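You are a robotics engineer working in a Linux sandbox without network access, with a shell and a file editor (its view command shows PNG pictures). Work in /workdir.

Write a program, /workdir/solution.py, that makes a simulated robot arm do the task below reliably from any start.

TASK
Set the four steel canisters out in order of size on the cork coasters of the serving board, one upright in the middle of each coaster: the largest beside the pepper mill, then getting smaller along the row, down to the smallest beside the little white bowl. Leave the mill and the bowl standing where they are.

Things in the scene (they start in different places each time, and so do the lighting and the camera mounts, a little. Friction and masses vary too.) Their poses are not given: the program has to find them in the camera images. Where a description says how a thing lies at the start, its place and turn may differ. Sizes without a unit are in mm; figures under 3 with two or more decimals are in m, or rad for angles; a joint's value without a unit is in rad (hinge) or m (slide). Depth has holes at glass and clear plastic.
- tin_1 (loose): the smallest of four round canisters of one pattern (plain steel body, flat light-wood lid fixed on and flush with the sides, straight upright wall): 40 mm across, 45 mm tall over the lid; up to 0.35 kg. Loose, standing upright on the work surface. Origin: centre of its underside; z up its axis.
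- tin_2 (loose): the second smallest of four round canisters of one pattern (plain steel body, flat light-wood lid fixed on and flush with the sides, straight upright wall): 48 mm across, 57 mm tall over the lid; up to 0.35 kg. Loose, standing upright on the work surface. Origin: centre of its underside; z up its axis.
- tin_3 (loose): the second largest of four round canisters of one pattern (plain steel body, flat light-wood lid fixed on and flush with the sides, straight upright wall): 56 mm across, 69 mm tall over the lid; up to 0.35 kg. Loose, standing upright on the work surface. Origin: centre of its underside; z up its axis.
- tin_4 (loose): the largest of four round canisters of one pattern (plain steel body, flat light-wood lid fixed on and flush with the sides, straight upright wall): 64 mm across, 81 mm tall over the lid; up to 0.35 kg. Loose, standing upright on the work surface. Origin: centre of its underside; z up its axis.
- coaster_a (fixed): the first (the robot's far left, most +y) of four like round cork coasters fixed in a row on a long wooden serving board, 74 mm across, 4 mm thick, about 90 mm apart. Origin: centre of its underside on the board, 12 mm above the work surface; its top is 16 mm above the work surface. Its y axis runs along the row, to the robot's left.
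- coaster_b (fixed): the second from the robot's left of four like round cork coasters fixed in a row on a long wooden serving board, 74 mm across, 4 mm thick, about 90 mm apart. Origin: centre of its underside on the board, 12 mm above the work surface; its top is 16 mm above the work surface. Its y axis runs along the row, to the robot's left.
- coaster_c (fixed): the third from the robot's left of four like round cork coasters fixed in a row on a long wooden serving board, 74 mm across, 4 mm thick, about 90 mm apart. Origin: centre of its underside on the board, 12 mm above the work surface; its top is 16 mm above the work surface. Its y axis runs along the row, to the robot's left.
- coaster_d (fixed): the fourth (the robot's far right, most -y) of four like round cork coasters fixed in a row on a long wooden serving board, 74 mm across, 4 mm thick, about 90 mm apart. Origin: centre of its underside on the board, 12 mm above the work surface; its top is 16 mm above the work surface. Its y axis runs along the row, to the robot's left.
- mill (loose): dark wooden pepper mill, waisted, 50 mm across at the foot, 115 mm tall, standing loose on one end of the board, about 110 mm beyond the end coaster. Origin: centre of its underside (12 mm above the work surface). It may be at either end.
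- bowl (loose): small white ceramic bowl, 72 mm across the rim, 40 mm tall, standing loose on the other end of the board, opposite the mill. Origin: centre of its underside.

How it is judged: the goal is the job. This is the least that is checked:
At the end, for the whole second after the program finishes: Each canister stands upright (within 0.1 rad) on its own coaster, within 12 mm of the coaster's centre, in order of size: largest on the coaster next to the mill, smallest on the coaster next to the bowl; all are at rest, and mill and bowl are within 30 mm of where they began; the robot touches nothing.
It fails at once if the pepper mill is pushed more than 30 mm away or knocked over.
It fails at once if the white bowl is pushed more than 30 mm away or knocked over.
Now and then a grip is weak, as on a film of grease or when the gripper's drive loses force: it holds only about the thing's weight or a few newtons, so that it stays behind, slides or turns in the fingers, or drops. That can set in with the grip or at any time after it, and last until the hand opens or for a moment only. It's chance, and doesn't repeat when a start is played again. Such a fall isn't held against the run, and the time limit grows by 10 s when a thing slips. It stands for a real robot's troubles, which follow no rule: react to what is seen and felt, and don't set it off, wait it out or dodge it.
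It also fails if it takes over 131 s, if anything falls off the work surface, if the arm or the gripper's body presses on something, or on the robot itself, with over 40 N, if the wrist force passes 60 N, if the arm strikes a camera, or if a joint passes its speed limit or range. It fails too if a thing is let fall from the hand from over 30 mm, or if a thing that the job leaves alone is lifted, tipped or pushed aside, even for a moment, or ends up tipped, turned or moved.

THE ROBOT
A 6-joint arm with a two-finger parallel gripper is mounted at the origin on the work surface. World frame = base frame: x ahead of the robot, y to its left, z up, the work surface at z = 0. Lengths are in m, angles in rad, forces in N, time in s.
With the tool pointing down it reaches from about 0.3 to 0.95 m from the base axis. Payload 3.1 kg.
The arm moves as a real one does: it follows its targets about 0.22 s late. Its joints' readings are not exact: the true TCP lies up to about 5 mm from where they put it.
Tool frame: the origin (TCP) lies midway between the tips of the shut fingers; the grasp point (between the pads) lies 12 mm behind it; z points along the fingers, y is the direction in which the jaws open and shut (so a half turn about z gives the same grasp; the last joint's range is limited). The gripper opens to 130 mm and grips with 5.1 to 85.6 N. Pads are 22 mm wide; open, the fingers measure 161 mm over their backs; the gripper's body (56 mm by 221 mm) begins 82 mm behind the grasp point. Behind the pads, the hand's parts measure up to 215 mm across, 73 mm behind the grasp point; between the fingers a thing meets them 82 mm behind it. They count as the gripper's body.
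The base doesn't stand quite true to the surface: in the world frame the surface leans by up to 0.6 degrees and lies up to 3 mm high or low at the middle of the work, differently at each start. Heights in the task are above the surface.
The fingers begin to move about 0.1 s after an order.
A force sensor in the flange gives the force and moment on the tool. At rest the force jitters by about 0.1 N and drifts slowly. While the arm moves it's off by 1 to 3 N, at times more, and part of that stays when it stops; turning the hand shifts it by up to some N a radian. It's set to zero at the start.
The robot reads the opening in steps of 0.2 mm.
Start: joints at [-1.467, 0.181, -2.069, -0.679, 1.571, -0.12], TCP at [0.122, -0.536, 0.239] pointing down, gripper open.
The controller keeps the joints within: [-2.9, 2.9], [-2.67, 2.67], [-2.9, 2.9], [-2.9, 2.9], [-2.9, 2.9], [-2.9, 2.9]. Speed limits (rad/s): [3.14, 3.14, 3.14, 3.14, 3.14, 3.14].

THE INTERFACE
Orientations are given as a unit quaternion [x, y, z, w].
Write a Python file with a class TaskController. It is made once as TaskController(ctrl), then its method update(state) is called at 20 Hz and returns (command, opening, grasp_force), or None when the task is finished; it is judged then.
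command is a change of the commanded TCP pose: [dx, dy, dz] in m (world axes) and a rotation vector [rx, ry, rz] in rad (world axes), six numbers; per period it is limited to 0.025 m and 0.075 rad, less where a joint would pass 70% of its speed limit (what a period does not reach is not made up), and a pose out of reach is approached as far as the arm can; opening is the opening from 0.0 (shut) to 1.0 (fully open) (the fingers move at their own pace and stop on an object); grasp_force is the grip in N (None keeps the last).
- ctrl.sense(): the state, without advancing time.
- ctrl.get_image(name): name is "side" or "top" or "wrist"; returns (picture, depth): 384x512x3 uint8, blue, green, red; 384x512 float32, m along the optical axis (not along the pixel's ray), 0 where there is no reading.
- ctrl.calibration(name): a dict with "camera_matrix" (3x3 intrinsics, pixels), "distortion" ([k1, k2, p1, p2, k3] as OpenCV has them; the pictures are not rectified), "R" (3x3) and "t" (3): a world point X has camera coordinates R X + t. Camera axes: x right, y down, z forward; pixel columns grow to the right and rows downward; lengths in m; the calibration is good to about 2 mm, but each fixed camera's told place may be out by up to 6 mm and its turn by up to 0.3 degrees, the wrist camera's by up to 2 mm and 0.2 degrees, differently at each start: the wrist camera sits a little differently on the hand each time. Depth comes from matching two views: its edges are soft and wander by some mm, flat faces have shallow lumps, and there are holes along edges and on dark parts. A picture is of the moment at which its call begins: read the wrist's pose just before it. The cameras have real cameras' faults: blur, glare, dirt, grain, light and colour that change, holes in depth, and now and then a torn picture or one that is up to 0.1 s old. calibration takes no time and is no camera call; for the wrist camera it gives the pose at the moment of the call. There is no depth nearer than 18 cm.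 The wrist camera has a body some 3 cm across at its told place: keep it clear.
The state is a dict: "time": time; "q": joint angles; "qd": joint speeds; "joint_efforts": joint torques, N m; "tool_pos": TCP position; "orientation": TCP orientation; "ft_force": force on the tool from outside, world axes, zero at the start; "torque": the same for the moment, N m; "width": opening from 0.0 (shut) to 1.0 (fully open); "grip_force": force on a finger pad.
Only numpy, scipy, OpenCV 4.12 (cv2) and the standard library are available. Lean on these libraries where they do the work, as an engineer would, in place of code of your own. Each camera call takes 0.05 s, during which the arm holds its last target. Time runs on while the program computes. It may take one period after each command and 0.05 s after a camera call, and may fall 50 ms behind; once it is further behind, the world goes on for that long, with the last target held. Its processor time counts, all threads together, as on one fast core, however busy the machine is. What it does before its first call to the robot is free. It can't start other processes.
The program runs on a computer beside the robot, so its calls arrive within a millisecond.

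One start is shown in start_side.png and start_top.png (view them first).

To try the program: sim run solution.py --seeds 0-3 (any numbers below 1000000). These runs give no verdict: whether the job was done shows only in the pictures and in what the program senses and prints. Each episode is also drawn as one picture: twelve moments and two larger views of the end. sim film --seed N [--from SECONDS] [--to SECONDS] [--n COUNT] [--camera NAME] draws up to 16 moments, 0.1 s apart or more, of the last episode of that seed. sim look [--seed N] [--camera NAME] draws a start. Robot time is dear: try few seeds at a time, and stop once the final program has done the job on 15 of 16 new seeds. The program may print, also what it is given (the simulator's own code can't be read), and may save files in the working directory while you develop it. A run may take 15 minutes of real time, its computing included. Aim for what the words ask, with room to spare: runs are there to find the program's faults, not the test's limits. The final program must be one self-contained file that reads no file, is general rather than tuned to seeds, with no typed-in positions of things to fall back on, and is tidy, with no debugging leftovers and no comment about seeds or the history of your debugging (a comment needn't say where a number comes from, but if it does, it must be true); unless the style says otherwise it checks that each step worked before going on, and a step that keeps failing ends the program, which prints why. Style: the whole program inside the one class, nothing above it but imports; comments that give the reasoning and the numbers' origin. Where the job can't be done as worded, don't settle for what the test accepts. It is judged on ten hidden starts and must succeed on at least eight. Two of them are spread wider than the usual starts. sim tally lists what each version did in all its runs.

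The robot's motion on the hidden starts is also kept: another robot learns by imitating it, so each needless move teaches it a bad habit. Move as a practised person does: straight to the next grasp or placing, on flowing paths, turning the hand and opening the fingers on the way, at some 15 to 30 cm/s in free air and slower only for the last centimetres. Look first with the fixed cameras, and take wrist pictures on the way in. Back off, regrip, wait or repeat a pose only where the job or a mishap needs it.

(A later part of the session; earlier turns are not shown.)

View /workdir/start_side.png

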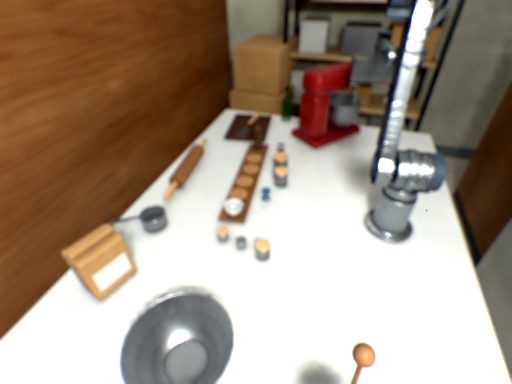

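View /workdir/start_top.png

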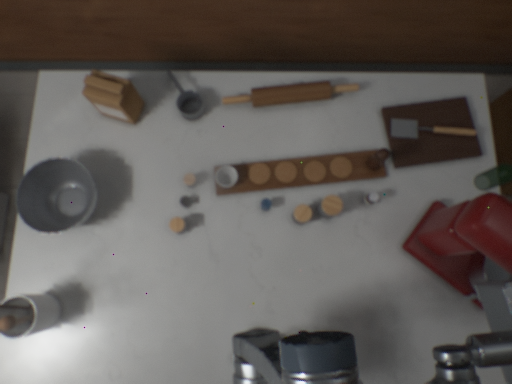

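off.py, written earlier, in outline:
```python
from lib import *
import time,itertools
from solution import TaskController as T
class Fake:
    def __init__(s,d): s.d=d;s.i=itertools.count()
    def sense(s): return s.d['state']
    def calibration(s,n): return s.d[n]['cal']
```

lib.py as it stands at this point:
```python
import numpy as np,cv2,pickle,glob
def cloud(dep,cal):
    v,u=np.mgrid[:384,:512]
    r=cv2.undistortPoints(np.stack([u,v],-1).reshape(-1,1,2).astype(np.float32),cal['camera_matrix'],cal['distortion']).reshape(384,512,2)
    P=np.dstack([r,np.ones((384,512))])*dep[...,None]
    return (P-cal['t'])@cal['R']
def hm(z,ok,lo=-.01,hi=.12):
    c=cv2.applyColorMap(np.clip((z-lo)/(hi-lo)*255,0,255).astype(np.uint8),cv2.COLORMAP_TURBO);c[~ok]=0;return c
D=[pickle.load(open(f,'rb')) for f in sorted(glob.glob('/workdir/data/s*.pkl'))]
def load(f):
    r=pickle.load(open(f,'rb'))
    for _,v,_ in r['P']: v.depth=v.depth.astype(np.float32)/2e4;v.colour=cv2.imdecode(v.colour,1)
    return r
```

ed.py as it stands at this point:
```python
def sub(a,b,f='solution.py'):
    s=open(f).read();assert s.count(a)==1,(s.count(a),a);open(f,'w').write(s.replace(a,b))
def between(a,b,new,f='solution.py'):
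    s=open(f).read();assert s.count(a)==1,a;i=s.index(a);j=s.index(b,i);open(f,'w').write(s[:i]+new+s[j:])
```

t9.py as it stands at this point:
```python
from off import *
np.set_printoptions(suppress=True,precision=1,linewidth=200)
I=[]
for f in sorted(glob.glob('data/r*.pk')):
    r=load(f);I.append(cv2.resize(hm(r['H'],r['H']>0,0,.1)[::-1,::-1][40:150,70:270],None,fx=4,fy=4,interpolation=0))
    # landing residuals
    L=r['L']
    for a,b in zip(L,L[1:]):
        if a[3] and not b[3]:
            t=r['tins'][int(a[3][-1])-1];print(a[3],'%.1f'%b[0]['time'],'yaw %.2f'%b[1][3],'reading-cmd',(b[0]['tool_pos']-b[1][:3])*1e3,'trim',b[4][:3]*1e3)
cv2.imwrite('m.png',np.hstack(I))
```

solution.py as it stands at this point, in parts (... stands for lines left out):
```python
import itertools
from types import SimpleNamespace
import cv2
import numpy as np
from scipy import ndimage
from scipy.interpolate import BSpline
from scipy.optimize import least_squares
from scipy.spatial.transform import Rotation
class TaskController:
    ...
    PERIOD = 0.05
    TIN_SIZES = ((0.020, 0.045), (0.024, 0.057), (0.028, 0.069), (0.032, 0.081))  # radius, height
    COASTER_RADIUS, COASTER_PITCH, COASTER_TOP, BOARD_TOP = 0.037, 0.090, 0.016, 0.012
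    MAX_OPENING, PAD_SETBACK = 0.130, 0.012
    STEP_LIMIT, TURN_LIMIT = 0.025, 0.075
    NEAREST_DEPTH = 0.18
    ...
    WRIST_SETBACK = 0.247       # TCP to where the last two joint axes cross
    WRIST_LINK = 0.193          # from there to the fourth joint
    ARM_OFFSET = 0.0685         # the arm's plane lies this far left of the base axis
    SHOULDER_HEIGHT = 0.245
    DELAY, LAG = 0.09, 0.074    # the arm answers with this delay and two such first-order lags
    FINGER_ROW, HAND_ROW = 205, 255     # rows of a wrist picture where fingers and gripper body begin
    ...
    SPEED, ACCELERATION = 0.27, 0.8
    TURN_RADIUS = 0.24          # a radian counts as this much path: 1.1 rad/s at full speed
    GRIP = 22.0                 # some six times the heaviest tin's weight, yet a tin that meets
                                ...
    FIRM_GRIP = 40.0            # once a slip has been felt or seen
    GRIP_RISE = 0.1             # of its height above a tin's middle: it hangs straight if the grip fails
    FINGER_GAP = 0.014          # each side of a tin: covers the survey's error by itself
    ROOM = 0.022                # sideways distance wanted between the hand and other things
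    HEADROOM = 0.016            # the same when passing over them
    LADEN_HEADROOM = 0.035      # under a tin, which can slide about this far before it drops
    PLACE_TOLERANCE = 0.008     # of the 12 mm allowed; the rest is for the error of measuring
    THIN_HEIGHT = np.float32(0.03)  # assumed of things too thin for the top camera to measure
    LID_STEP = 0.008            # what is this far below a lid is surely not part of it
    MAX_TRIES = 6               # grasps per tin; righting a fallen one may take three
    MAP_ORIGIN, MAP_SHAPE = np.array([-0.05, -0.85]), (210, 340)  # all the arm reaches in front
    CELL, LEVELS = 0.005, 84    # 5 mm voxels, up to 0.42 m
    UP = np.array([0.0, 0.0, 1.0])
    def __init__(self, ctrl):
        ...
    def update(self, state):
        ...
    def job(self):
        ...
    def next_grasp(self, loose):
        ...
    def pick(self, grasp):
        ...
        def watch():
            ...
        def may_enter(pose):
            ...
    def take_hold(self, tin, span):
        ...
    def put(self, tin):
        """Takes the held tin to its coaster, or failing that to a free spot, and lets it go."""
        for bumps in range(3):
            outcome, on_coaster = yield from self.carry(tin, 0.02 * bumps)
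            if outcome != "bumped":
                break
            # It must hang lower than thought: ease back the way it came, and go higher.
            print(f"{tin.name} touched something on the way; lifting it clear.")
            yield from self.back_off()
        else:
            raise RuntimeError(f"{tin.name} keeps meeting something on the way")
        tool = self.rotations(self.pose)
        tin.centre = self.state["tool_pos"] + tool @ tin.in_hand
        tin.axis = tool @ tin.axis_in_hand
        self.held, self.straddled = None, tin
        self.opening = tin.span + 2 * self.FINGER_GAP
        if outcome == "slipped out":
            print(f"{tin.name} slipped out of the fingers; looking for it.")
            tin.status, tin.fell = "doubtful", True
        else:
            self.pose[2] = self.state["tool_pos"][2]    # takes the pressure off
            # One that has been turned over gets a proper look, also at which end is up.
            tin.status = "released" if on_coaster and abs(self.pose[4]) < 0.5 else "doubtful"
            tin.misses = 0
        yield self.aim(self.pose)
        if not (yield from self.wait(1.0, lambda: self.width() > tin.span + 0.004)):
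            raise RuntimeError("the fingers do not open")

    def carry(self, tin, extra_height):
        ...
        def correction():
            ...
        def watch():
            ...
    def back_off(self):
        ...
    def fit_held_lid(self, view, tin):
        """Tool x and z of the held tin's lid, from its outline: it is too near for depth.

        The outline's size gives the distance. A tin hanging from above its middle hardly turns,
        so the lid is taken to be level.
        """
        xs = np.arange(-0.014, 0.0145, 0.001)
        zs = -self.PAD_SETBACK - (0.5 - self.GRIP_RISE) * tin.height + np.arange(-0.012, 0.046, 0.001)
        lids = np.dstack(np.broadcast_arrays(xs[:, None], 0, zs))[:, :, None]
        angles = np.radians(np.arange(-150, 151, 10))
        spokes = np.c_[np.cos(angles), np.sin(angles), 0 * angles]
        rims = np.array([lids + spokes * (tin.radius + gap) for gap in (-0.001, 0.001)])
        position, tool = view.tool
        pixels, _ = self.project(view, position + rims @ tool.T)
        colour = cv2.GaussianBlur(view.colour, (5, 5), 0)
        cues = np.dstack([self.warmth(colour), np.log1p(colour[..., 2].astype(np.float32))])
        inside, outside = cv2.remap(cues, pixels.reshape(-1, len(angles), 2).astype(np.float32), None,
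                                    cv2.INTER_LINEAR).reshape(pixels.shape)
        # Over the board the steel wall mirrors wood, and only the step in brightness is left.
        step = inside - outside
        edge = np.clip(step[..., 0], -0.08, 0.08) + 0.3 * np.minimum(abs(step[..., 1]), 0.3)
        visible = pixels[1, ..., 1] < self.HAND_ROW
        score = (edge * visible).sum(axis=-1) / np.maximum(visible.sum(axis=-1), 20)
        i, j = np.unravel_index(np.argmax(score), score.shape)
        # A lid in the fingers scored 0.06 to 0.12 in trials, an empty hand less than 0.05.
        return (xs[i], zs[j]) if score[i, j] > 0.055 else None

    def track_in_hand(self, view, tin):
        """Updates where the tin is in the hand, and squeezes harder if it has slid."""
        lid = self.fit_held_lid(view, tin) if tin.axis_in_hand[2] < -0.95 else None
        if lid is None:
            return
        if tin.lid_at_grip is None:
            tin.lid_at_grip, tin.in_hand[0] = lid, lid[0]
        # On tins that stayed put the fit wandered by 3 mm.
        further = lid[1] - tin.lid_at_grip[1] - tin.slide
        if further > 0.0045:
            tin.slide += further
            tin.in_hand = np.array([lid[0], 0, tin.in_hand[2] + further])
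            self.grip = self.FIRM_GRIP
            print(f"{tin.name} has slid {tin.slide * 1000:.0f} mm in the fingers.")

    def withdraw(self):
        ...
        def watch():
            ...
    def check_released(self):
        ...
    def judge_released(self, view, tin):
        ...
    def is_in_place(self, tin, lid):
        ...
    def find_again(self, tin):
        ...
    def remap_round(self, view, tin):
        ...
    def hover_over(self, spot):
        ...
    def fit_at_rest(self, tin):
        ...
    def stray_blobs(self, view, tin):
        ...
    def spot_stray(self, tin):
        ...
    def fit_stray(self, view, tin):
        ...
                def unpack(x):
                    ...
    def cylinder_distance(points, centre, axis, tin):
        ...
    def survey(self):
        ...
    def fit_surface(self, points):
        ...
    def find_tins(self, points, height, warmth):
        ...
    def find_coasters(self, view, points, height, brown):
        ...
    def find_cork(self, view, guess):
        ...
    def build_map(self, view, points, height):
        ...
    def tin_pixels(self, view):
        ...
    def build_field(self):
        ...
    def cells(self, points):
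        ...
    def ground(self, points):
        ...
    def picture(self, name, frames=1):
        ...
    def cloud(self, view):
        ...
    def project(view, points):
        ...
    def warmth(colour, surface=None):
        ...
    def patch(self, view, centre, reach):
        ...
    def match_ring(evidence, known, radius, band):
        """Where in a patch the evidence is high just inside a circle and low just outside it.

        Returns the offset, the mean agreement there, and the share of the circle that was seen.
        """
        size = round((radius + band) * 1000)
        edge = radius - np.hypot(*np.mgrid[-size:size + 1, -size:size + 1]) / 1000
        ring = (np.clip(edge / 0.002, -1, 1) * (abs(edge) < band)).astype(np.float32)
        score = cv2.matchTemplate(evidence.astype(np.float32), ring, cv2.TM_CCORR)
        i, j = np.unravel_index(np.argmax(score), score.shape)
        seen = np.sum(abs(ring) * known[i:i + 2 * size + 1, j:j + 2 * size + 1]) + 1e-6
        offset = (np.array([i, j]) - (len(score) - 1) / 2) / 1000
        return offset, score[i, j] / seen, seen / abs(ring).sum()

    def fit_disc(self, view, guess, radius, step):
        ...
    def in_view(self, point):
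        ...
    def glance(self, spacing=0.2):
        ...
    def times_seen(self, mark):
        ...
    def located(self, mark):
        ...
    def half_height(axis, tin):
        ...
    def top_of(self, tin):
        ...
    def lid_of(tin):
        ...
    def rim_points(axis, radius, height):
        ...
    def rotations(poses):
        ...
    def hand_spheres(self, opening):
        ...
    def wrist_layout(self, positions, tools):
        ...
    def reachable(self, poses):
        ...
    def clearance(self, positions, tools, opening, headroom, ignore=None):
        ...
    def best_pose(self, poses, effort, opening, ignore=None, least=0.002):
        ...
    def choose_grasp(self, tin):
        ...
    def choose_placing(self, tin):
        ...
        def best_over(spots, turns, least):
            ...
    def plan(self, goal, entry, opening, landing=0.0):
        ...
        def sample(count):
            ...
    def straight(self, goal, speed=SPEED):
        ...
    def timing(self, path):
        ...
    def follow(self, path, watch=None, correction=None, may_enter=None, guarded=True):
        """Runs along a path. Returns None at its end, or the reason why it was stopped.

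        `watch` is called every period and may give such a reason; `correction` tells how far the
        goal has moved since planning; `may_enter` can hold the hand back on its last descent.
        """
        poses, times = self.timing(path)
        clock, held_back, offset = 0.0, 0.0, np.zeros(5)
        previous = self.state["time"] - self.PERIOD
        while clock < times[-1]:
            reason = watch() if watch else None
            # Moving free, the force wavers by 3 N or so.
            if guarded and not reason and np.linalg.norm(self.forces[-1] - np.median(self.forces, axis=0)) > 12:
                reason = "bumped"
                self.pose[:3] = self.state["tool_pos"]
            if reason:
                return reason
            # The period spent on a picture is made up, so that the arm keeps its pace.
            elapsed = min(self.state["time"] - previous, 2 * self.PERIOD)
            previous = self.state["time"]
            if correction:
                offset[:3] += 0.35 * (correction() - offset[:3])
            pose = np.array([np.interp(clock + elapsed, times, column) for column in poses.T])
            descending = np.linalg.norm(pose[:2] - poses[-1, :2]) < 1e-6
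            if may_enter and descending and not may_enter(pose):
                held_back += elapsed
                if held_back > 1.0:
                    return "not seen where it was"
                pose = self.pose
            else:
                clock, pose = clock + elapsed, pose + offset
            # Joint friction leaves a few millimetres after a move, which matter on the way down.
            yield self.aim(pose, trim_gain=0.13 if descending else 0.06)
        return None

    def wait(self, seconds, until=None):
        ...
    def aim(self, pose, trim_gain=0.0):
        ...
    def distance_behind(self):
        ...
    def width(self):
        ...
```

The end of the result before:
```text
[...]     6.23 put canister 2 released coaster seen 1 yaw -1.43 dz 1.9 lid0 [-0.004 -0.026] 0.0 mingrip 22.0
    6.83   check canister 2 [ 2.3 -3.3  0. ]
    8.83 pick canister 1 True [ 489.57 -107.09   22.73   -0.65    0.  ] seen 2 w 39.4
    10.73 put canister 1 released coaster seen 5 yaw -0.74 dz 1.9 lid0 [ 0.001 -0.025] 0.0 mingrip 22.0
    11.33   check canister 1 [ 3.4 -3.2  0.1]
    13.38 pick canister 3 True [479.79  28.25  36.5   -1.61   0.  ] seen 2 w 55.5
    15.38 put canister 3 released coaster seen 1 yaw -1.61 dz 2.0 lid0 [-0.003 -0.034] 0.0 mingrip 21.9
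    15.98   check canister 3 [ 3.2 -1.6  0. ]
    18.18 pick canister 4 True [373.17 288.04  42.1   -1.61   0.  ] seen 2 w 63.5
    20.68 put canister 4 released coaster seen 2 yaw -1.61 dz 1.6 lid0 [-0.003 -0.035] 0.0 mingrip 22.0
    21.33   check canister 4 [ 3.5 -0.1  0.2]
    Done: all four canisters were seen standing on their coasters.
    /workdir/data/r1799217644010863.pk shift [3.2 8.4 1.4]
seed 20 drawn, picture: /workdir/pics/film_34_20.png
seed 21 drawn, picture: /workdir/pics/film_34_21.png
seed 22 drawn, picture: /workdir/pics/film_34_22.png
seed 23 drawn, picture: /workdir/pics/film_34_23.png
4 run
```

```bash
cd /workdir; cat > t11.py <<'E'
from off import *
np.set_printoptions(suppress=True,precision=1,linewidth=200)
c=T(Fake(D[0]));I=[]
def fit(view,tin):
    g=np.stack(np.meshgrid(np.arange(-.01,.0101,.001),np.arange(-.005,.0051,.0005),-.012-.4*tin.height+np.arange(-.012,.014,.002),indexing='ij'),-1).reshape(-1,1,3)
    ang=np.radians(np.arange(-150,151,10));pos,tool=view.tool;sp=np.c_[np.cos(ang),np.sin(ang),0*ang]
    px,_=c.project(view,pos+np.array([g+sp*(tin.radius+q) for q in (-.001,.001)])@tool.T)
    col=cv2.GaussianBlur(view.colour,(5,5),0)
    def samp(img): return cv2.remap(img,px.reshape(-1,len(ang),2).astype(np.float32),None,1).reshape(px.shape[:-1])
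    a,b=samp(c.warmth(col));vis=px[1,...,1]<255;e=np.clip(a-b,-.08,.08)
    a,b=samp(np.log(col[...,2].astype(np.float32)+1));e=e+np.clip(abs(a-b),0,.3)*.3
    s=(e*vis).sum(-1)/np.maximum(vis.sum(-1),20);return (g[s.argmax(),0]+[0,0,.012+.4*tin.height])*1e3,round(s.max()*1e3)
for f in sorted(glob.glob('data/r*.pk')):
    r=load(f);last=None;print(f)
    for i,(st,v,h) in enumerate(r['P']):
        if h and h!=last:
            t=r['tins'][int(h[-1])-1];print(h,*fit(v,t),*fit(r['P'][i+2][1],t) if r['P'][i+2][2] else '')
            if h[-1]=='1':I.append(cv2.resize(v.colour[150:270,150:310],None,fx=2.5,fy=2.5))
        if last and not h:
            t=r['tins'][int(last[-1])-1];lid=c.fit_disc(v,c.lid_of(t),t.radius,.008)
            if lid is not None:
              # colour-edge fit of the same lid
              col,_,_=c.patch(v,lid,t.radius+.012);L=cv2.GaussianBlur(np.log1p(col),(0,0),.8);gx=np.gradient(L,axis=0);gy=np.gradient(L,axis=1);n=len(L)//2;a=np.linspace(0,6.28,60);best=[]
              for dx in np.arange(-4,4.1,.5):
                for dy in np.arange(-4,4.1,.5):
                  u=(n+dx+t.radius*1e3*np.cos(a)).astype(np.float32)[None];w=(n+dy+t.radius*1e3*np.sin(a)).astype(np.float32)[None]
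                  q=cv2.remap(gx,w,u,1)[0]*np.cos(a)[:,None]+cv2.remap(gy,w,u,1)[0]*np.sin(a)[:,None];best.append((np.minimum(np.linalg.norm(q,axis=1),.15).sum(),dx,dy))
              print('     colour-depth lid',max(best)[1:])
        last=h
cv2.imwrite('m.png',np.hstack(I))
E
python3 t11.py; python3 t9.py
```

```text
data/r1799217644010863.pk
canister 2 [-5. -1. 12.] 117 [-3.   0.5  6. ] 130
     colour-depth lid (np.float64(-1.0), np.float64(1.0))
canister 1 [ 2.  -0.5  2. ] 92 [-0. -1. 10.] 91
     colour-depth lid (np.float64(0.5), np.float64(1.0))
canister 3 [-3. -0.  6.] 124 [-3. -0.  6.] 125
     colour-depth lid (np.float64(-0.5), np.float64(0.0))
canister 4 [-3.  -0.5 10. ] 121 [-3.  -0.5 10. ] 123
     colour-depth lid (np.float64(-0.5), np.float64(0.0))
data/r1799217644019606.pk
canister 4 [-0. -0.  6.] 113 [-0. -0.  6.] 114
     colour-depth lid (np.float64(-1.0), np.float64(1.0))
canister 3 [-0.  -0.5  6. ] 115 [-1.  -0.5 10. ] 125
     colour-depth lid (np.float64(-0.5), np.float64(0.5))
canister 1 [-5. -1. 10.] 81 [-1. -0. -2.] 94
     colour-depth lid (np.float64(0.5), np.float64(1.0))
canister 2 [-3. -1.  4.] 117 [-3. -1.  4.] 122
     colour-depth lid (np.float64(0.5), np.float64(2.0))
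data/r1799217644020501.pk
canister 2 [-6.  -0.5 10. ] 106 [-6.  -0.5 10. ] 110
     colour-depth lid (np.float64(0.0), np.float64(0.5))
canister 1 [-4. -1. 12.] 88 [-3.  -0.5 10. ] 98
     colour-depth lid (np.float64(-0.5), np.float64(1.5))
canister 3 [-2.  -0.5  8. ] 92 [-2.  -0.5  8. ] 99
     colour-depth lid (np.float64(-0.5), np.float64(0.5))
canister 4 [-3.   0.5  4. ] 105 [-2.   0.5  2. ] 112
     colour-depth lid (np.float64(-0.5), np.float64(1.0))
data/r1799217644036076.pk
canister 4 [-4. -1.  6.] 97
canister 4 [-0.  -0.5  2. ] 99 [-0.  -0.5  4. ] 106
     colour-depth lid (np.float64(-1.0), np.float64(0.5))
canister 3 [-3.  -0.5  4. ] 111 [-3.  -0.5  4. ] 116
     colour-depth lid (np.float64(0.0), np.float64(1.0))
canister 1 [  3.  -1. -10.] 72 [ 3.  -1.5 -8. ] 74
     colour-depth lid (np.float64(0.5), np.float64(0.0))
canister 2 [-0.  -0.5  4. ] 107 [-0.  -0.5  4. ] 108
     colour-depth lid (np.float64(0.5), np.float64(2.0))
canister 2 6.1 yaw -1.43 reading-cmd [ 1.4 -2.9  0. ] trim [-0.1  1.3 -2.9]
canister 1 10.6 yaw -0.74 reading-cmd [ 1.7 -2.6  0. ] trim [ 1.7  1.4 -1.8]
canister 3 15.2 yaw -1.61 reading-cmd [ 2. -1.  0.] trim [ 1.6  1.9 -1.8]
canister 4 20.5 yaw -1.61 reading-cmd [ 2.5 -0.6  0. ] trim [ 1.8  0.5 -2. ]
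canister 4 5.2 yaw -1.35 reading-cmd [ 0.9 -2.7  0. ] trim [ 2.5  2.7 -3.2]
canister 3 9.7 yaw -1.35 reading-cmd [ 1.9 -2.5  0. ] trim [ 2.8  3.5 -3.8]
canister 1 15.2 yaw -0.73 reading-cmd [ 2.2 -1.   0. ] trim [ 2.5  2.3 -3.8]
canister 2 20.9 yaw -1.00 reading-cmd [1.  0.5 0. ] trim [ 2.4  3.7 -5.2]
canister 2 6.3 yaw -1.35 reading-cmd [ 0.1 -2.1  0. ] trim [-2.2  1.  -5.5]
canister 1 11.2 yaw -1.61 reading-cmd [ 1.7 -0.5  0. ] trim [-0.8  2.  -4.2]
canister 3 15.4 yaw -1.61 reading-cmd [ 1.8 -2.8  0. ] trim [-0.1  2.5 -3.3]
canister 4 20.4 yaw -1.17 reading-cmd [1.3 1.8 0. ] trim [-0.9  3.4 -3.9]
canister 4 4.1 yaw -1.44 reading-cmd [ -8.9 -40.8 -33.2] trim [-1.3  0.5 -4.1]
canister 4 11.1 yaw -1.44 reading-cmd [ 2.9 -1.4  0. ] trim [-1.1  2.  -4.5]
canister 3 15.9 yaw -1.78 reading-cmd [ 2.6 -0.6  0. ] trim [ 0.1  2.1 -3.6]
canister 1 22.7 yaw -0.30 reading-cmd [ 0.1 -0.5  0. ] trim [-1.6  2.9 -4.4]
canister 2 29.7 yaw -1.52 reading-cmd [ 2.3 -1.4  0. ] trim [-0.4  2.6 -3.9]
```

```bash
cd /workdir; python3 - <<'E'
from lib import *
np.set_printoptions(suppress=True,precision=1,linewidth=200)
for f,a,b in (('data/r1799217644010863.pk',5.2,6.3),('data/r1799217644020501.pk',14.6,15.6)):
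  L=load(f)['L']
  for l in L:
    if a<l[0]['time']<b: print('%.2f'%l[0]['time'],l[1][:3]*1e3,(l[0]['tool_pos']-l[1][:3])*1e3,'trim',l[4][:3]*1e3,l[0]['ft_force'])
E
```

```text
5.28 [614.4  20.4  81.4] [-21.7 -54.9  20.8] trim [-0.2 -1.2 -2.3] [ 0.3  0.1 -0.7]
5.33 [615.3  22.9  74.4] [-18.5 -45.8  25.6] trim [-0.1 -1.3 -2.2] [-0.5 -0.3 -0.2]
5.38 [613.8  23.2  60.8] [-12.7 -35.8  35.9] trim [-0.  -1.4 -2.1] [-0.  -0.3 -1.1]
5.48 [612.8  23.4  56.3] [ -5.5 -17.5  31. ] trim [ 0.2 -1.4 -2. ] [-0.3  0.1 -2.1]
5.53 [612.2  23.5  53.1] [ -2.5 -12.   29.5] trim [ 0.4 -1.3 -1.9] [ 0.4  1.3 -0.3]
5.58 [611.9  23.9  48.8] [-0.6 -8.8 27.9] trim [ 0.5 -1.1 -1.8] [ 0.2  1.2 -1.3]
5.68 [611.6  24.2  47.5] [ 1.7 -5.4 18.7] trim [ 0.5 -0.8 -1.9] [-0.2  0.9 -1.3]
5.73 [611.5  24.4  46.6] [ 2.2 -4.7 15.7] trim [ 0.4 -0.5 -2. ] [-0.4  0.2 -0.2]
5.78 [611.4  24.5  45.8] [ 2.1 -4.1 12.7] trim [ 0.3 -0.2 -2.2] [-0.6  0.2 -1.1]
5.83 [611.3  24.6  45.2] [ 1.7 -3.6 10.1] trim [ 0.2  0.1 -2.4] [-0.1  0.4 -1.4]
5.88 [611.3  24.6  44.6] [ 1.4 -3.2  8.1] trim [ 0.1  0.4 -2.5] [-0.2  0.4 -0.8]
5.93 [611.3  24.7  44. ] [ 1.1 -3.   6.7] trim [ 0.   0.7 -2.7] [-0.8 -0.  -0.3]
5.98 [611.2  24.7  43.4] [ 0.9 -2.8  5.7] trim [-0.   1.  -2.8] [-0.4  0.2 -0.2]
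6.03 [611.2  24.7  42.8] [ 0.7 -2.8  5. ] trim [-0.1  1.3 -2.9] [-0.3 -0.4 -0.3]
6.08 [611.2  24.7  47.6] [ 1.4 -2.9  0. ] trim [-0.1  1.3 -2.9] [-3.7 -0.1 11.1]
6.13 [611.2  24.7  47.6] [ 1.9 -3.  -0. ] trim [-0.1  1.3 -2.9] [-5.1 -0.4 15.1]
6.18 [611.2  24.7  47.6] [ 2.1 -2.9  0. ] trim [-0.1  1.3 -2.9] [-3.4 -1.4 12.4]
6.23 [611.2  24.7  49.3] [ 1.2 -2.1 -2.6] trim [-0.2  1.4 -3.1] [-0.7  0.2 -1.5]
6.28 [611.2  24.7  51.7] [ 1.1 -1.5 -5. ] trim [-0.2  1.5 -3.1] [0.9 0.3 1.4]
14.65 [609.  102.1  83.4] [-45.  -17.1   3.8] trim [-2.1  0.9 -3.3] [ 1.1  0.9 -2.5]
14.70 [610.5 102.4  76. ] [-37.5 -12.8  12.6] trim [-2.1  1.  -3.3] [-1.1  0.  -1.5]
14.75 [610.4 102.7  61.9] [-28.4  -9.2  26.9] trim [-1.9  1.  -3.2] [-0.4  0.9 -1.4]
14.85 [610.3 102.8  57.3] [-14.7  -4.1  27.7] trim [-1.6  1.  -3.1] [ 0.3  0.5 -1.5]
14.90 [610.2 102.9  53.9] [-10.5  -2.7  27.6] trim [-1.2  1.  -2.9] [ 0.2  0.1 -0.2]
14.95 [610.2 103.1  49.5] [-7.9 -2.  26.4] trim [-0.8  1.  -2.7] [-0.6  0.4 -1.7]
15.05 [610.2 103.2  48.1] [-4.6 -1.5 17. ] trim [-0.4  1.1 -2.5] [-0.3  0.9 -2.8]
15.10 [610.2 103.3  47.1] [-3.2 -1.6 14.3] trim [-0.1  1.2 -2.5] [-0.2  0.5 -1.7]
15.15 [610.2 103.4  46.3] [-1.9 -1.7 11.8] trim [ 0.1  1.3 -2.5] [ 0.3  0.5 -2.1]
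15.20 [610.2 103.4  45.6] [-1.  -1.8  9.7] trim [ 0.2  1.5 -2.5] [ 0.1 -0.1 -2.5]
15.25 [610.2 103.4  45. ] [-0.3 -1.9  8.1] trim [ 0.3  1.7 -2.7] [-0.3  0.2 -1.5]
15.30 [610.2 103.5  44.4] [ 0.5 -2.1  7. ] trim [ 0.2  1.9 -2.8] [-0.6  0.5 -2.2]
15.35 [610.2 103.5  43.8] [ 1.  -2.3  6.3] trim [ 0.1  2.2 -3.1] [-0.7  0.6 -1.7]
15.40 [610.2 103.5  43.2] [ 1.4 -2.6  5.8] trim [-0.1  2.5 -3.3] [-0.9 -0.2 -1.3]
15.45 [610.2 103.5  48.1] [ 1.8 -2.8  0. ] trim [-0.1  2.5 -3.3] [-5.1 -0.3  8.9]
15.50 [610.2 103.5  48.1] [ 2.6 -2.7  0. ] trim [-0.1  2.5 -3.3] [-4.7 -0.2  9.7]
15.55 [610.2 103.5  48.1] [ 2.9 -2.5  0. ] trim [-0.1  2.5 -3.3] [-3.3 -0.5  7.5]
```

```bash
cd /workdir; python3 - <<'E'
from ed import *
sub("            # Joint friction leaves a few millimetres after a move, which matter on the way down.\n            yield self.aim(pose, trim_gain=0.13 if descending else 0.06)\n","            yield self.aim(pose, trim_gain=0.06)\n")
sub('''        zs = -self.PAD_SETBACK - (0.5 - self.GRIP_RISE) * tin.height + np.arange(-0.012, 0.046, 0.001)
''','''        slides = np.arange(-0.004, 0.046, 0.001)
        zs = slides - self.PAD_SETBACK - (0.5 - self.GRIP_RISE) * tin.height
''')
between('''        i, j = np.unravel_index(np.argmax(score), score.shape)
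        # A lid in''',"        # A lid in",'''        # Nearer and further forward look much alike. At the grasp the depth is known (the fit
        # reads it about 3 mm long); later on, the lid is unlikely to have moved along x.
        if tin.lid_at_grip is None:
            doubt = 2.0 * abs(slides - 0.003)
        else:
            doubt = 2.0 * abs(xs - tin.lid_at_grip[0])[:, None]
        i, j = np.unravel_index(np.argmax(score - doubt), score.shape)
''')
sub('''            # One that has been turned over gets''','''            if on_coaster:
                tin.centre[2] = self.located(tin.coaster)[2] + tin.height / 2
            # One that has been turned over gets''')
E
cat > t12.py <<'E'
from off import *
c=T(Fake(D[0]))
for f in sorted(glob.glob('data/r*.pk')):
    r=load(f);last=None
    for st,v,h in r['P']:
        if h:
            t=r['tins'][int(h[-1])-1]
            if h!=last: t.lid_at_grip=None;print('\n',h,end=' ')
            q=c.fit_held_lid(v,t)
            if t.lid_at_grip is None:t.lid_at_grip=q
            print(q and '%.0f/%.0f'%(q[0]*1e3,(q[1]+.012+.4*t.height)*1e3),end=' ')
        last=h
E
python3 t12.py
```

```text

 canister 2 -4/3 -4/8 -3/6 -3/6 -5/7 -5/7 -5/7 -5/7 
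 canister 1 3/4 3/-3 3/4 3/-2 
 canister 3 -3/5 -3/6 -3/7 -3/5 -3/6 -3/5 
 canister 4 -2/4 -3/9 -3/10 -3/4 -3/4 -3/4 -4/6 
 canister 4 -1/3 -0/6 -1/3 -0/6 -1/3 -2/4 
 canister 3 -2/3 -1/2 -1/9 -2/3 -2/7 
 canister 1 -3/3 -3/3 -3/3 -3/3 -3/2 -3/3 
 canister 2 -1/3 -1/3 -1/3 -1/4 -1/4 -2/-1 -2/-1 -2/-1 
 canister 2 -5/3 -5/7 -5/7 -5/7 -5/7 -5/7 -5/7 -5/7 
 canister 1 -2/5 -2/6 -2/6 -2/6 -2/6 -3/7 
 canister 3 -2/3 -2/7 -2/7 -2/7 -2/7 -2/8 
 canister 4 -3/4 -3/4 -3/5 -3/4 -3/4 -3/4 
 canister 4 -3/4 -4/10 
 canister 4 -0/3 -0/2 -0/3 -0/2 -0/1 -0/1 -0/1 -0/1 -0/1 -0/-0 
 canister 3 -3/3 -3/3 -3/3 -3/3 -3/3 
 canister 1 -1/3 -1/3 -1/3 -1/3 -2/5 
 canister 2 -0/4 -0/4 -0/4 -0/4 -0/4
```

```bash
cd /workdir; python3 - <<'E'
from ed import *
sub("the fit wandered by 3 mm.","the fit wandered by up to 7 mm; so small a slide does no harm.")
sub("further > 0.0045","further > 0.0075")
E
sed -n 345,520p solution.py; sed -n 925,1200p solution.py
```

```text
        # One picture may be old or torn; two bad ones are worth stopping for.
        tin.misses += 1
        if tin.misses >= 2:
            tin.status = "doubtful"

    def is_in_place(self, tin, lid):
        error = lid - self.UP * tin.height - self.located(tin.coaster)
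        return np.linalg.norm(error[:2]) < self.PLACE_TOLERANCE and abs(error[2]) < 0.006

    # ------------------------------------------------------------------ after a mishap

    def find_again(self, tin):
        """Finds where and how a tin has come to rest, with the wrist camera over it."""
        spot = tin.centre[:2].copy()
        for attempt in range(6):
            yield from self.hover_over(spot)
            found = yield from self.fit_at_rest(tin)
            if found is not None and np.linalg.norm(found[0][:2] - spot) < 0.07:
                break
            if found is not None:
                spot = found[0][:2]
                continue
            seen = self.spot_stray(tin)
            if seen is None:
                # The arm may be hiding it from the top camera: swing a third of a metre aside.
                yield from self.hover_over(np.array([0.4, spot[1] - np.copysign(0.33, spot[1])]))
                seen = self.spot_stray(tin)
            if seen is not None:
                spot = seen
        else:
            raise RuntimeError(f"{tin.name} cannot be found")
        view = found[2]
        for other in self.tins:
            # A falling tin may have knocked its neighbours.
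            apart = min(np.linalg.norm(other.centre[:2] - place[:2]) for place in (tin.centre, found[0]))
            if tin.fell and other is not tin and apart < 0.1:
                lid = self.fit_disc(view, self.lid_of(other), other.radius, self.LID_STEP)
                if lid is None or np.linalg.norm(lid - self.lid_of(other)) > 0.005:
                    other.status = "doubtful"
        tin.centre, tin.axis = found[:2]
        self.remap_round(view, tin)
        tin.surveyed, tin.fell = None, False
        in_place = tin.axis[2] > 0.998 and self.is_in_place(tin, self.lid_of(tin))
        tin.status = "placed" if in_place else "loose"

    def remap_round(self, view, tin):
        """Amends the surveyed map round a tin found again, in case it has pushed small things about."""
        points = self.cloud(view)
        height = points[..., 2] - self.ground(points)
        near = (view.depth > 0) & (np.linalg.norm(points[..., :2] - tin.centre[:2], axis=2) < 0.08)
        near[self.FINGER_ROW:] = False
        bare = near & ((height < 0.004) | (self.cylinder_distance(points, tin.centre, tin.axis, tin) < 0.003))
        self.heights = self.surveyed_heights.copy()
        cells = self.cells(points[bare] - self.shift)
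        self.heights[cells] *= self.heights[cells] != self.THIN_HEIGHT
        things = ndimage.binary_opening(near & (height > 0.008) & ~self.tin_pixels(view))
        np.maximum.at(self.heights, self.cells(points[things] - self.shift), height[things])
        self.build_field()

    def hover_over(self, spot):
        """Brings the wrist camera over a spot, high enough to see 0.3 m to either side of it."""
        goals = []
        for yaw in self.pose[3] + np.linspace(-np.pi, np.pi, 25):
            # The camera looks at a place a little ahead of the fingers.
            xy = spot - 0.03 * np.array([np.cos(yaw), np.sin(yaw)])
            goals += [np.r_[xy, height, yaw, 0.0] for height in (0.15, 0.2)]
        goals = np.array(goals)
        effort = 0.05 * abs(goals[:, 3] - self.pose[3]) + goals[:, 2]
        best = self.best_pose(goals, effort, self.opening)
        if best is None:
            raise RuntimeError("a canister has ended up where the hand cannot go")
        yield from self.follow(self.plan(goals[best], 0.0, self.opening))
        self.straddled = None
        yield from self.wait(0.8, lambda: self.distance_behind() < 0.002)

    def fit_at_rest(self, tin):
        """(centre, axis, picture) of the tin once two pictures agree, for it may still be rolling."""
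        last, blanks = None, 0
        for _ in range(12):
            view = self.picture("wrist", 3)
            fit = self.fit_stray(view, tin)
            if fit is None:
                blanks += 1
                if blanks == 2:
                    break
            elif last is not None and np.linalg.norm(fit[0] - last[0]) < 0.002:
                return (*fit, view)
            last = fit
            yield from self.wait(0.1 if fit is None or abs(fit[1][2]) > 0.9 else 0.3)
        return None

    def stray_blobs(self, view, tin):
        """Patches of a picture, about the tin's size, that neither the map nor other tins explain."""
        points = self.cloud(view) + (0 if view.name == "wrist" else self.shift)
        height = points[..., 2] - self.ground(points)
        # Widened by two cells for the map's own error. A falling tin may have pushed a small thin
        # thing aside and taken its place, so those count only at the board's height.
        known = np.where(self.heights == self.THIN_HEIGHT, np.float32(self.COASTER_TOP), self.heights)
        known = cv2.dilate(known, np.ones((5, 5), np.uint8))[self.cells(points - self.shift)]
        stray = (view.depth > 0) & (height > known + 0.010) & (height < 0.115)
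        stray &= np.hypot(points[..., 0], points[..., 1]) > 0.2     # not the robot's foot
        for other in self.tins:
            if other is not tin:
                stray &= self.cylinder_distance(points, other.centre, other.axis, other) > 0.007
        labels, count = ndimage.label(ndimage.binary_opening(stray, np.ones((2, 2))))
        pixel_area = (view.depth / view.matrix[0, 0]) ** 2
        areas = np.bincount(labels.ravel(), pixel_area.ravel()) / (np.pi * tin.radius ** 2)
        warmth = self.warmth(view.colour, (view.depth > 0) & (abs(height) < 0.005))
        return [(points[labels == k], warmth[labels == k])
                for k in range(1, count + 1) if 0.3 < areas[k] < 4.0]

    def spot_stray(self, tin):
        """Roughly where the top camera sees a stray tin, if it does."""
        spots = [np.median(points[:, :2], axis=0)
                 for points, _ in self.stray_blobs(self.picture("top", 3), tin)
                 if np.ptp(np.percentile(points[:, :2], [5, 95], axis=0), axis=0).max() < 0.11]
        spots = [spot for spot in spots if spot[0] > 0.2 and np.linalg.norm(spot) < 0.95]
        return min(spots, key=lambda spot: np.linalg.norm(spot - tin.centre[:2]), default=None)

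    def fit_stray(self, view, tin):
        """Fits the tin's cylinder, standing or lying, to what is stray. The axis points to the lid."""
        # Wrist depth is good to about 1 mm. A patch may include something that the tin touches.
        best, best_share = None, 0.6
        for points, warmth in self.stray_blobs(view, tin):
            sample = points[::len(points) // 300 + 1]
            top = np.percentile(points[:, 2], 95)
            crest = points[points[:, 2] > top - 0.004]
            middle = crest.mean(axis=0)
            ridge = np.linalg.svd(crest - middle, full_matrices=False)[2][0]
            for axis, drop in ((self.UP, tin.height / 2), (ridge, tin.radius)):
                across = np.linalg.svd(axis[None])[2][1:]

                def unpack(x):
                    direction = axis + x[3:] @ across
                    return x[:3], direction / np.linalg.norm(direction)

                fit = least_squares(lambda x: self.cylinder_distance(sample, *unpack(x), tin),
                                    np.r_[middle[:2], top - drop, 0, 0], loss="cauchy", f_scale=0.002,
                                    x_scale=[1, 1, 1, 30, 30], max_nfev=15)
                centre, direction = unpack(fit.x)
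                # A flat lid fits any of the tins, but only one of them then reaches the ground.
                support = centre[2] - self.half_height(direction, tin) - self.ground(centre)
                on_tin = abs(self.cylinder_distance(points, centre, direction, tin)) < 0.002
                if on_tin.mean() > best_share and -0.005 < support < self.COASTER_TOP + 0.005:
                    best, best_share = (centre, direction, points[on_tin], warmth[on_tin]), on_tin.mean()
        if best is None:
            return None
        centre, axis, points, warmth = best
        along = (points - centre) @ axis
        if abs(axis[2]) > 0.7:
            upward = np.sign(axis[2])
            lid_up = np.median(warmth[along * upward > tin.height / 2 - 0.004]) > 0.06
            if abs(axis[2]) > 0.998:
                # Level within the fit's noise; the rim gives a standing tin's middle best.
                axis = self.UP * upward
                end = self.fit_disc(view, centre + self.UP * tin.height / 2, tin.radius, self.LID_STEP)
                centre = centre if end is None else end - self.UP * tin.height / 2
            return centre, axis * upward * (1 if lid_up else -1)
        # Lying: the wooden lid shows as a band at one end, and the ends give the middle.
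        low, high = np.percentile(along, [1, 99])
        lid_ahead = warmth[along > high - 0.007].mean() > warmth[along < low + 0.007].mean()
        if abs(high - low - tin.height) < 0.006:
            centre = centre + axis * (low + high) / 2
        return centre, axis if lid_ahead else -axis

    @staticmethod
    def cylinder_distance(points, centre, axis, tin):
        """Signed distance of points from the tin's surface."""
        offset = points - centre
        along = offset @ axis
        radial = np.sqrt(np.maximum(np.sum(offset * offset, axis=-1) - along ** 2, 0)) - tin.radius
        axial = abs(along) - tin.height / 2
        outside = np.hypot(np.maximum(radial, 0), np.maximum(axial, 0))
        return outside + np.minimum(np.maximum(radial, axial), 0)

    # ------------------------------------------------------------------ survey
        distance = self.field[(levels, *self.cells(points - self.shift))] - self.CELL / 2
        for tin in self.tins:
            if tin is not self.held and tin is not ignore:
                low = bottoms + ground < self.top_of(tin)
                footprint = tin.radius if abs(tin.axis[2]) > 0.99 else np.hypot(tin.radius, tin.height / 2)
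                apart = np.linalg.norm(points[low][:, :2] - tin.centre[:2], axis=1) - footprint
                distance[low] = np.minimum(distance[low], apart)
        return (distance - radii).min(axis=-1)

    # ------------------------------------------------------------------ choosing poses and paths

    def best_pose(self, poses, effort, opening, ignore=None, least=0.002):
        """Index of the pose that best combines little effort with room for the hand, if any has room."""
        room = self.clearance(poses[:, :3], self.rotations(poses), opening, 0.006, ignore)
        cost = effort + 15 * np.maximum(self.ROOM - room, 0)
        cost[(room < least) | ~self.reachable(poses)] = np.inf
        best = np.argmin(cost)
        return best if np.isfinite(cost[best]) else None

    def choose_grasp(self, tin):
        """The hand's pose for gripping a tin, the tin's width there, and the opening to come in with."""
        lean = np.arccos(np.clip(tin.axis[2], -1, 1))
        heading = np.arctan2(tin.axis[1], tin.axis[0])
        any_yaw = self.pose[3] + np.radians(np.arange(-180, 180, 5))
        # Unless the tin stands straight, the jaws must lie square to its axis.
        square = [(heading + k * np.pi, (-1.0) ** k) for k in range(-2, 3)]
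        across = 2 * tin.radius
        # 4 mm above the middle keeps the corners of leaning pads off the ground.
        grip = tin.centre + 0.004 * self.UP
        if lean < 0.6:
            grip = tin.centre + tin.axis * self.GRIP_RISE * tin.height
            angles = [(yaw, 0) for yaw in any_yaw] if lean < 0.06 else [(yaw, s * lean) for yaw, s in square]
            choices = [(across, angles)]
        elif lean < 2.5:
            # A lying tin takes a quarter turn to stand: the hand leans 45 or 30 degrees toward the
            # lid now and the rest the other way later. Failing that it is moved by its ends first.
            choices = [(across, [(yaw, s * (lean - np.radians(later))) for yaw, s in square])
                       for later in (45, 60)]
            choices.append((tin.height, [(yaw + np.pi / 2, 0) for yaw, _ in square]))
        else:
            # On its lid: one quarter turn lays it down, the next grasp stands it up.
            choices = [(across, [(yaw, np.pi / 4) for yaw in any_yaw])]
        # In a tight spot the fingers are opened less.
        gaps = ((self.FINGER_GAP, 0.010), (0.008, 0.002), (0.005, -0.004))
        for (gap, least), (span, angles) in itertools.product(gaps, choices):
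            poses = np.c_[np.tile(grip, (len(angles), 1)), angles]
            poses[:, :3] += self.PAD_SETBACK * self.rotations(poses)[..., 2]
            # Turning now, and turning later to bring the jaws across the row.
            later = abs((poses[:, 3] - self.row_yaw + np.pi / 2) % np.pi - np.pi / 2)
            effort = 0.06 * (abs(poses[:, 3] - self.pose[3]) + np.maximum(later - 0.15, 0))
            best = self.best_pose(poses, effort, span + 2 * gap, tin, least)
            if best is not None:
                return poses[best], span, span + 2 * gap
        raise RuntimeError(f"there is no room for the fingers round {tin.name}")

    def choose_placing(self, tin):
        """The hand's pose for setting the held tin down, and whether that is on its coaster."""
        # The tilt at which the tin is upright. Much beyond 60 degrees the hand would meet the
        # surface, so then, or if it is held by its ends, the tin is laid down instead.
        tilt = -np.arctan2(tin.axis_in_hand[0], -tin.axis_in_hand[2])
        by_ends = abs(tin.axis_in_hand[1]) > 0.7
        lying, rest = by_ends or abs(tilt) > 1.2, tin.height / 2
        if lying:
            tilt, rest = 0.0 if by_ends else tilt - np.copysign(np.pi / 2, tilt), tin.radius
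        opening = tin.span + 2 * self.FINGER_GAP

        def best_over(spots, turns, least):
            yaws = self.pose[3] + np.linspace(-2 * np.pi, 2 * np.pi, 2 * turns + 1)
            centres = np.array([[*(spot + self.UP * rest), yaw, tilt] for spot in spots for yaw in yaws])
            poses = centres.copy()
            poses[:, :3] -= self.rotations(poses) @ tin.in_hand
            effort = (0.06 * abs(poses[:, 3] - self.pose[3])
                      + np.linalg.norm(poses[:, :2] - self.pose[:2], axis=1))
            # The hand is checked empty and open, as it will be when it lets go.
            self.held = None
            if lying:
                # The next grasp, leaning toward the lid, must have room as well.
                axes = self.rotations(poses) @ tin.axis_in_hand
                centres[:, 3], centres[:, 4] = np.arctan2(axes[:, 1], axes[:, 0]), np.pi / 4
                room = self.clearance(centres[:, :3], self.rotations(centres), opening, 0.015, tin)
                effort[(room < self.ROOM) | ~self.reachable(centres)] = np.inf
            best = self.best_pose(poses, effort, opening, tin, least)
            self.held = tin
            return None if best is None else poses[best]

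        coaster = self.located(tin.coaster)
        taken = any(np.linalg.norm(other.centre[:2] - coaster[:2]) < tin.radius + other.radius + 0.008
                    for other in self.tins if other is not tin)
        if not lying and not taken:
            goal = best_over([coaster], 72, 0.002 if abs(tilt) < 0.3 else 0.012)
            if goal is not None:
                return goal, True
        # Otherwise on the nearest free part of the surface, to be gripped again from above.
        offsets = np.mgrid[-0.24:0.25:0.06, -0.24:0.25:0.06].reshape(2, -1).T
        spots = tin.centre[:2] + offsets
        room = self.field[(2, *self.cells(spots))]
        for other in self.tins:
            if other is not tin:
                room = np.minimum(room, np.linalg.norm(spots - other.centre[:2], axis=1) - other.radius)
        spots = spots[(room > tin.height + 0.02) & (spots[:, 0] > 0.25)]
        goal = best_over(np.c_[spots, self.ground(spots)], 12, 0.012) if len(spots) else None
        if goal is None:
            raise RuntimeError(f"there is no room to set {tin.name} down")
        return goal, False

    def plan(self, goal, entry, opening, landing=0.0):
        """A path that leaves upward, arcs over or round what is in the way, and drops `entry` m.

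        Arcs of several heights and sideways bulges are tried, shortest first. With a tin in the
        hand, height costs extra: from low down, one that slips lands upright.
        """
        start = self.pose.copy()
        leave = 0.018 if self.held else 0.0
        if self.straddled:
            # Clear of the lid, and far enough for the wrist camera to have depth on it.
            leave = max(self.top_of(self.straddled) + 0.02 - start[2], 0)
        first, last = start[:3] + self.UP * leave, goal[:3] + self.UP * entry
        chord = (last - first) * [1, 1, 0]
        span = np.linalg.norm(chord)
        aside = np.cross(self.UP, chord) / (span + 1e-9)
        rises = np.array([0.02, 0.04, 0.065, 0.095, 0.135, 0.19])
        bulges = np.array([0, -0.03, 0.03, -0.065, 0.065, -0.12, 0.12])
        rise_a, rise_b, bulge_a, bulge_b = (grid.reshape(-1, 1) for grid in np.meshgrid(
            rises - 0.02 * (leave == 0), rises - 0.02 * (entry == 0), bulges, bulges))
        over_first, over_last = first + self.UP * rise_a, last + self.UP * rise_b
        corners = np.stack([
            first + 0 * rise_a, over_first,
            0.7 * over_first + 0.3 * over_last + aside * bulge_a,
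            0.3 * over_first + 0.7 * over_last + aside * bulge_b,
            over_last, last + 0 * rise_a], axis=1)

        def sample(count):
            u = np.linspace(0, 1, count)
            basis = BSpline.design_matrix(u, [0, 0, 0, 0.2, 0.5, 0.8, 1, 1, 1], 2).toarray()
            turned = np.clip((u - 0.04) / 0.88, 0, 1)[:, None]
            return basis, start[3:] + (goal[3:] - start[3:]) * turned ** 2 * (3 - 2 * turned)

        basis, angles = sample(36)
        curves = basis @ corners
        tools = self.rotations(np.c_[curves[0], angles])
        cost = np.linalg.norm(np.diff(curves, axis=1), axis=2).sum(axis=1)
        cost += 0.25 * (abs(bulge_a) + abs(bulge_b) + abs(bulge_a - bulge_b))[:, 0]
        cost += (1.5 if self.held else 0.0) * curves[..., 2].mean(axis=1)
        cost += 10 * np.maximum(0.31 - np.hypot(curves[..., 0], curves[..., 1]).min(axis=1), 0)
        # A tin that is being looked for is not where it was last known.
        ignore = self.straddled if self.straddled and self.straddled.status == "doubtful" else None
        headroom = self.LADEN_HEADROOM if self.held else self.HEADROOM
        best, best_cost, order = None, np.inf, np.argsort(cost)
        for batch in np.array_split(order, len(order) // 24):
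            if cost[batch[0]] > best_cost:
                break
            room = self.clearance(curves[batch], tools, opening, headroom, ignore)
            # Near its ends a path cannot have more room than the ends themselves have.
            wanted = np.full(room.shape, self.ROOM)
            for end in (0, -1):
                away = np.linalg.norm(curves[batch] - curves[batch][:, [end]], axis=2)
                wanted = np.minimum(wanted, room[:, [end]] + 0.25 * np.maximum(away - 0.02, 0))
            total = cost[batch] + 20 * np.maximum(wanted - room, 0).max(axis=1)
            total[(room < np.minimum(wanted - 0.006, 0.004)).any(axis=1)] = np.inf
            if total.min() < best_cost:
                best, best_cost = batch[np.argmin(total)], total.min()
        if best is None:
            raise RuntimeError("there is no free path for the hand")

        basis, angles = sample(160)
        arc = np.c_[basis @ corners[best], angles]
        # A landing is aimed too deep and ended by touch.
        end = goal - [0, 0, 0.008 * (landing > 0), 0, 0]
        poses = np.vstack([np.linspace(start, arc[0], 20), arc, np.linspace(arc[-1], end, 40)])
        limit = np.full(len(poses), self.SPEED)
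        if entry:
            above = np.maximum(poses[-40:, 2] - goal[2] - landing + 0.008, 0)
            # Touching at 12 mm/s, the arm's lag presses with about 10 N (it gives 4 N per mm).
            limit[-40:] = np.minimum(0.012 + 6 * above, 0.16) if landing else 0.16
        return SimpleNamespace(poses=poses, limit=limit, start_clear=first[2] - 0.012,
                               detour=best_cost - cost.min())

    def straight(self, goal, speed=SPEED):
        return SimpleNamespace(poses=np.linspace(self.pose, goal, 40), limit=np.full(40, speed))

    # ------------------------------------------------------------------ moving

    def timing(self, path):
        """The path's poses and their times, within the limits of speed and acceleration."""
        scaled = path.poses * [1, 1, 1, self.TURN_RADIUS, self.TURN_RADIUS]
        distinct = np.r_[True, np.linalg.norm(np.diff(scaled, axis=0), axis=1) > 1e-6]
        poses, speed, moves = path.poses[distinct], path.limit[distinct], np.diff(scaled[distinct], axis=0)
        if len(poses) < 3:
            return path.poses[[0, -1]], np.array([0, self.PERIOD])
        steps = np.linalg.norm(moves, axis=1)
        bend = np.linalg.norm(np.diff(moves / steps[:, None], axis=0), axis=1) / (steps[1:] + steps[:-1]) * 2
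        speed[1:-1] = np.minimum(speed[1:-1], np.sqrt(1.5 * self.ACCELERATION / (bend + 1e-6)))
        speed[[0, -1]] = 0
        # v^2 may change by no more than 2 a s, forward and backward.
        gain = 2 * self.ACCELERATION * np.r_[0, np.cumsum(steps)]
        squared = np.minimum(gain + np.minimum.accumulate(speed ** 2 - gain),
                             np.minimum.accumulate((speed ** 2 + gain)[::-1])[::-1] - gain)
        speed = np.sqrt(np.maximum(squared, 0))
        return poses, np.r_[0, np.cumsum(2 * steps / (speed[1:] + speed[:-1]))]

    def follow(self, path, watch=None, correction=None, may_enter=None, guarded=True):
        """Runs along a path. Returns None at its end, or the reason why it was stopped.

        `watch` is called every period and may give such a reason; `correction` tells how far the
        goal has moved since planning; `may_enter` can hold the hand back on its last descent.
        """
        poses, times = self.timing(path)
        clock, held_back, offset = 0.0, 0.0, np.zeros(5)
        previous = self.state["time"] - self.PERIOD
        while clock < times[-1]:
            reason = watch() if watch else None
            # Moving free, the force wavers by 3 N or so.
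            if guarded and not reason and np.linalg.norm(self.forces[-1] - np.median(self.forces, axis=0)) > 12:
                reason = "bumped"
                self.pose[:3] = self.state["tool_pos"]
            if reason:
                return reason
            # The period spent on a picture is made up, so that the arm keeps its pace.
            elapsed = min(self.state["time"] - previous, 2 * self.PERIOD)
            previous = self.state["time"]
            if correction:
                offset[:3] += 0.35 * (correction() - offset[:3])
            pose = np.array([np.interp(clock + elapsed, times, column) for column in poses.T])
            descending = np.linalg.norm(pose[:2] - poses[-1, :2]) < 1e-6
            if may_enter and descending and not may_enter(pose):
                held_back += elapsed
                if held_back > 1.0:
                    return "not seen where it was"
                pose = self.pose
            else:
                clock, pose = clock + elapsed, pose + offset
            yield self.aim(pose, trim_gain=0.06)
        return None

    def wait(self, seconds, until=None):
        """Holds the pose until the condition is met (True) or the time is up (False)."""
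        deadline = self.state["time"] + seconds
        while self.state["time"] < deadline:
            if until and until():
                return True
            yield self.aim(self.pose)
        return False

    def aim(self, pose, trim_gain=0.0):
        """The command that moves the arm's target to `pose`.

        Commands are increments, and the target they add to starts some millimetres from the
        arm's reading. So a model of the lag tells where the arm ought to be by now, and any
        lasting difference from its reading is trimmed away. Waiting and letting go, the hand may be
        touching something, so there the trim is left as it is.
        """
        now = self.state["time"]
        times = np.array([time for time, _ in self.history])
        for instant in np.arange(max(times[-1], now - 1.0) + 0.005, now, 0.01):
            active = max(np.searchsorted(times, instant - self.DELAY) - 1, 0)
            inputs = np.array([self.history[active][1], self.lagged[0]])
            self.lagged += (inputs - self.lagged) * (1 - np.exp(-0.01 / self.LAG))
        self.pose = np.array(pose)
        self.history = self.history[-6:] + [(now, self.pose.copy())]
        due = self.lagged[1]
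        twist = Rotation.from_matrix(self.rotations(due)) * Rotation.from_quat(self.state["orientation"]).inv()
        self.trim += trim_gain * np.r_[due[:3] - self.state["tool_pos"], twist.as_rotvec()]
        position, orientation = self.sent
        move = self.pose[:3] + self.trim[:3] - position
        target = Rotation.from_rotvec(self.trim[3:]) * Rotation.from_matrix(self.rotations(self.pose))
        turn = (target * orientation.inv()).as_rotvec()
        move *= min(1, 0.99 * self.STEP_LIMIT / (np.linalg.norm(move) + 1e-12))
        turn *= min(1, 0.99 * self.TURN_LIMIT / (np.linalg.norm(turn) + 1e-12))
        self.sent = (position + move, Rotation.from_rotvec(turn) * orientation)
        return np.r_[move, turn]

    def distance_behind(self):
        return np.linalg.norm(self.pose[:3] - self.state["tool_pos"])

    def width(self):
        return self.state["width"] * self.MAX_OPENING
```

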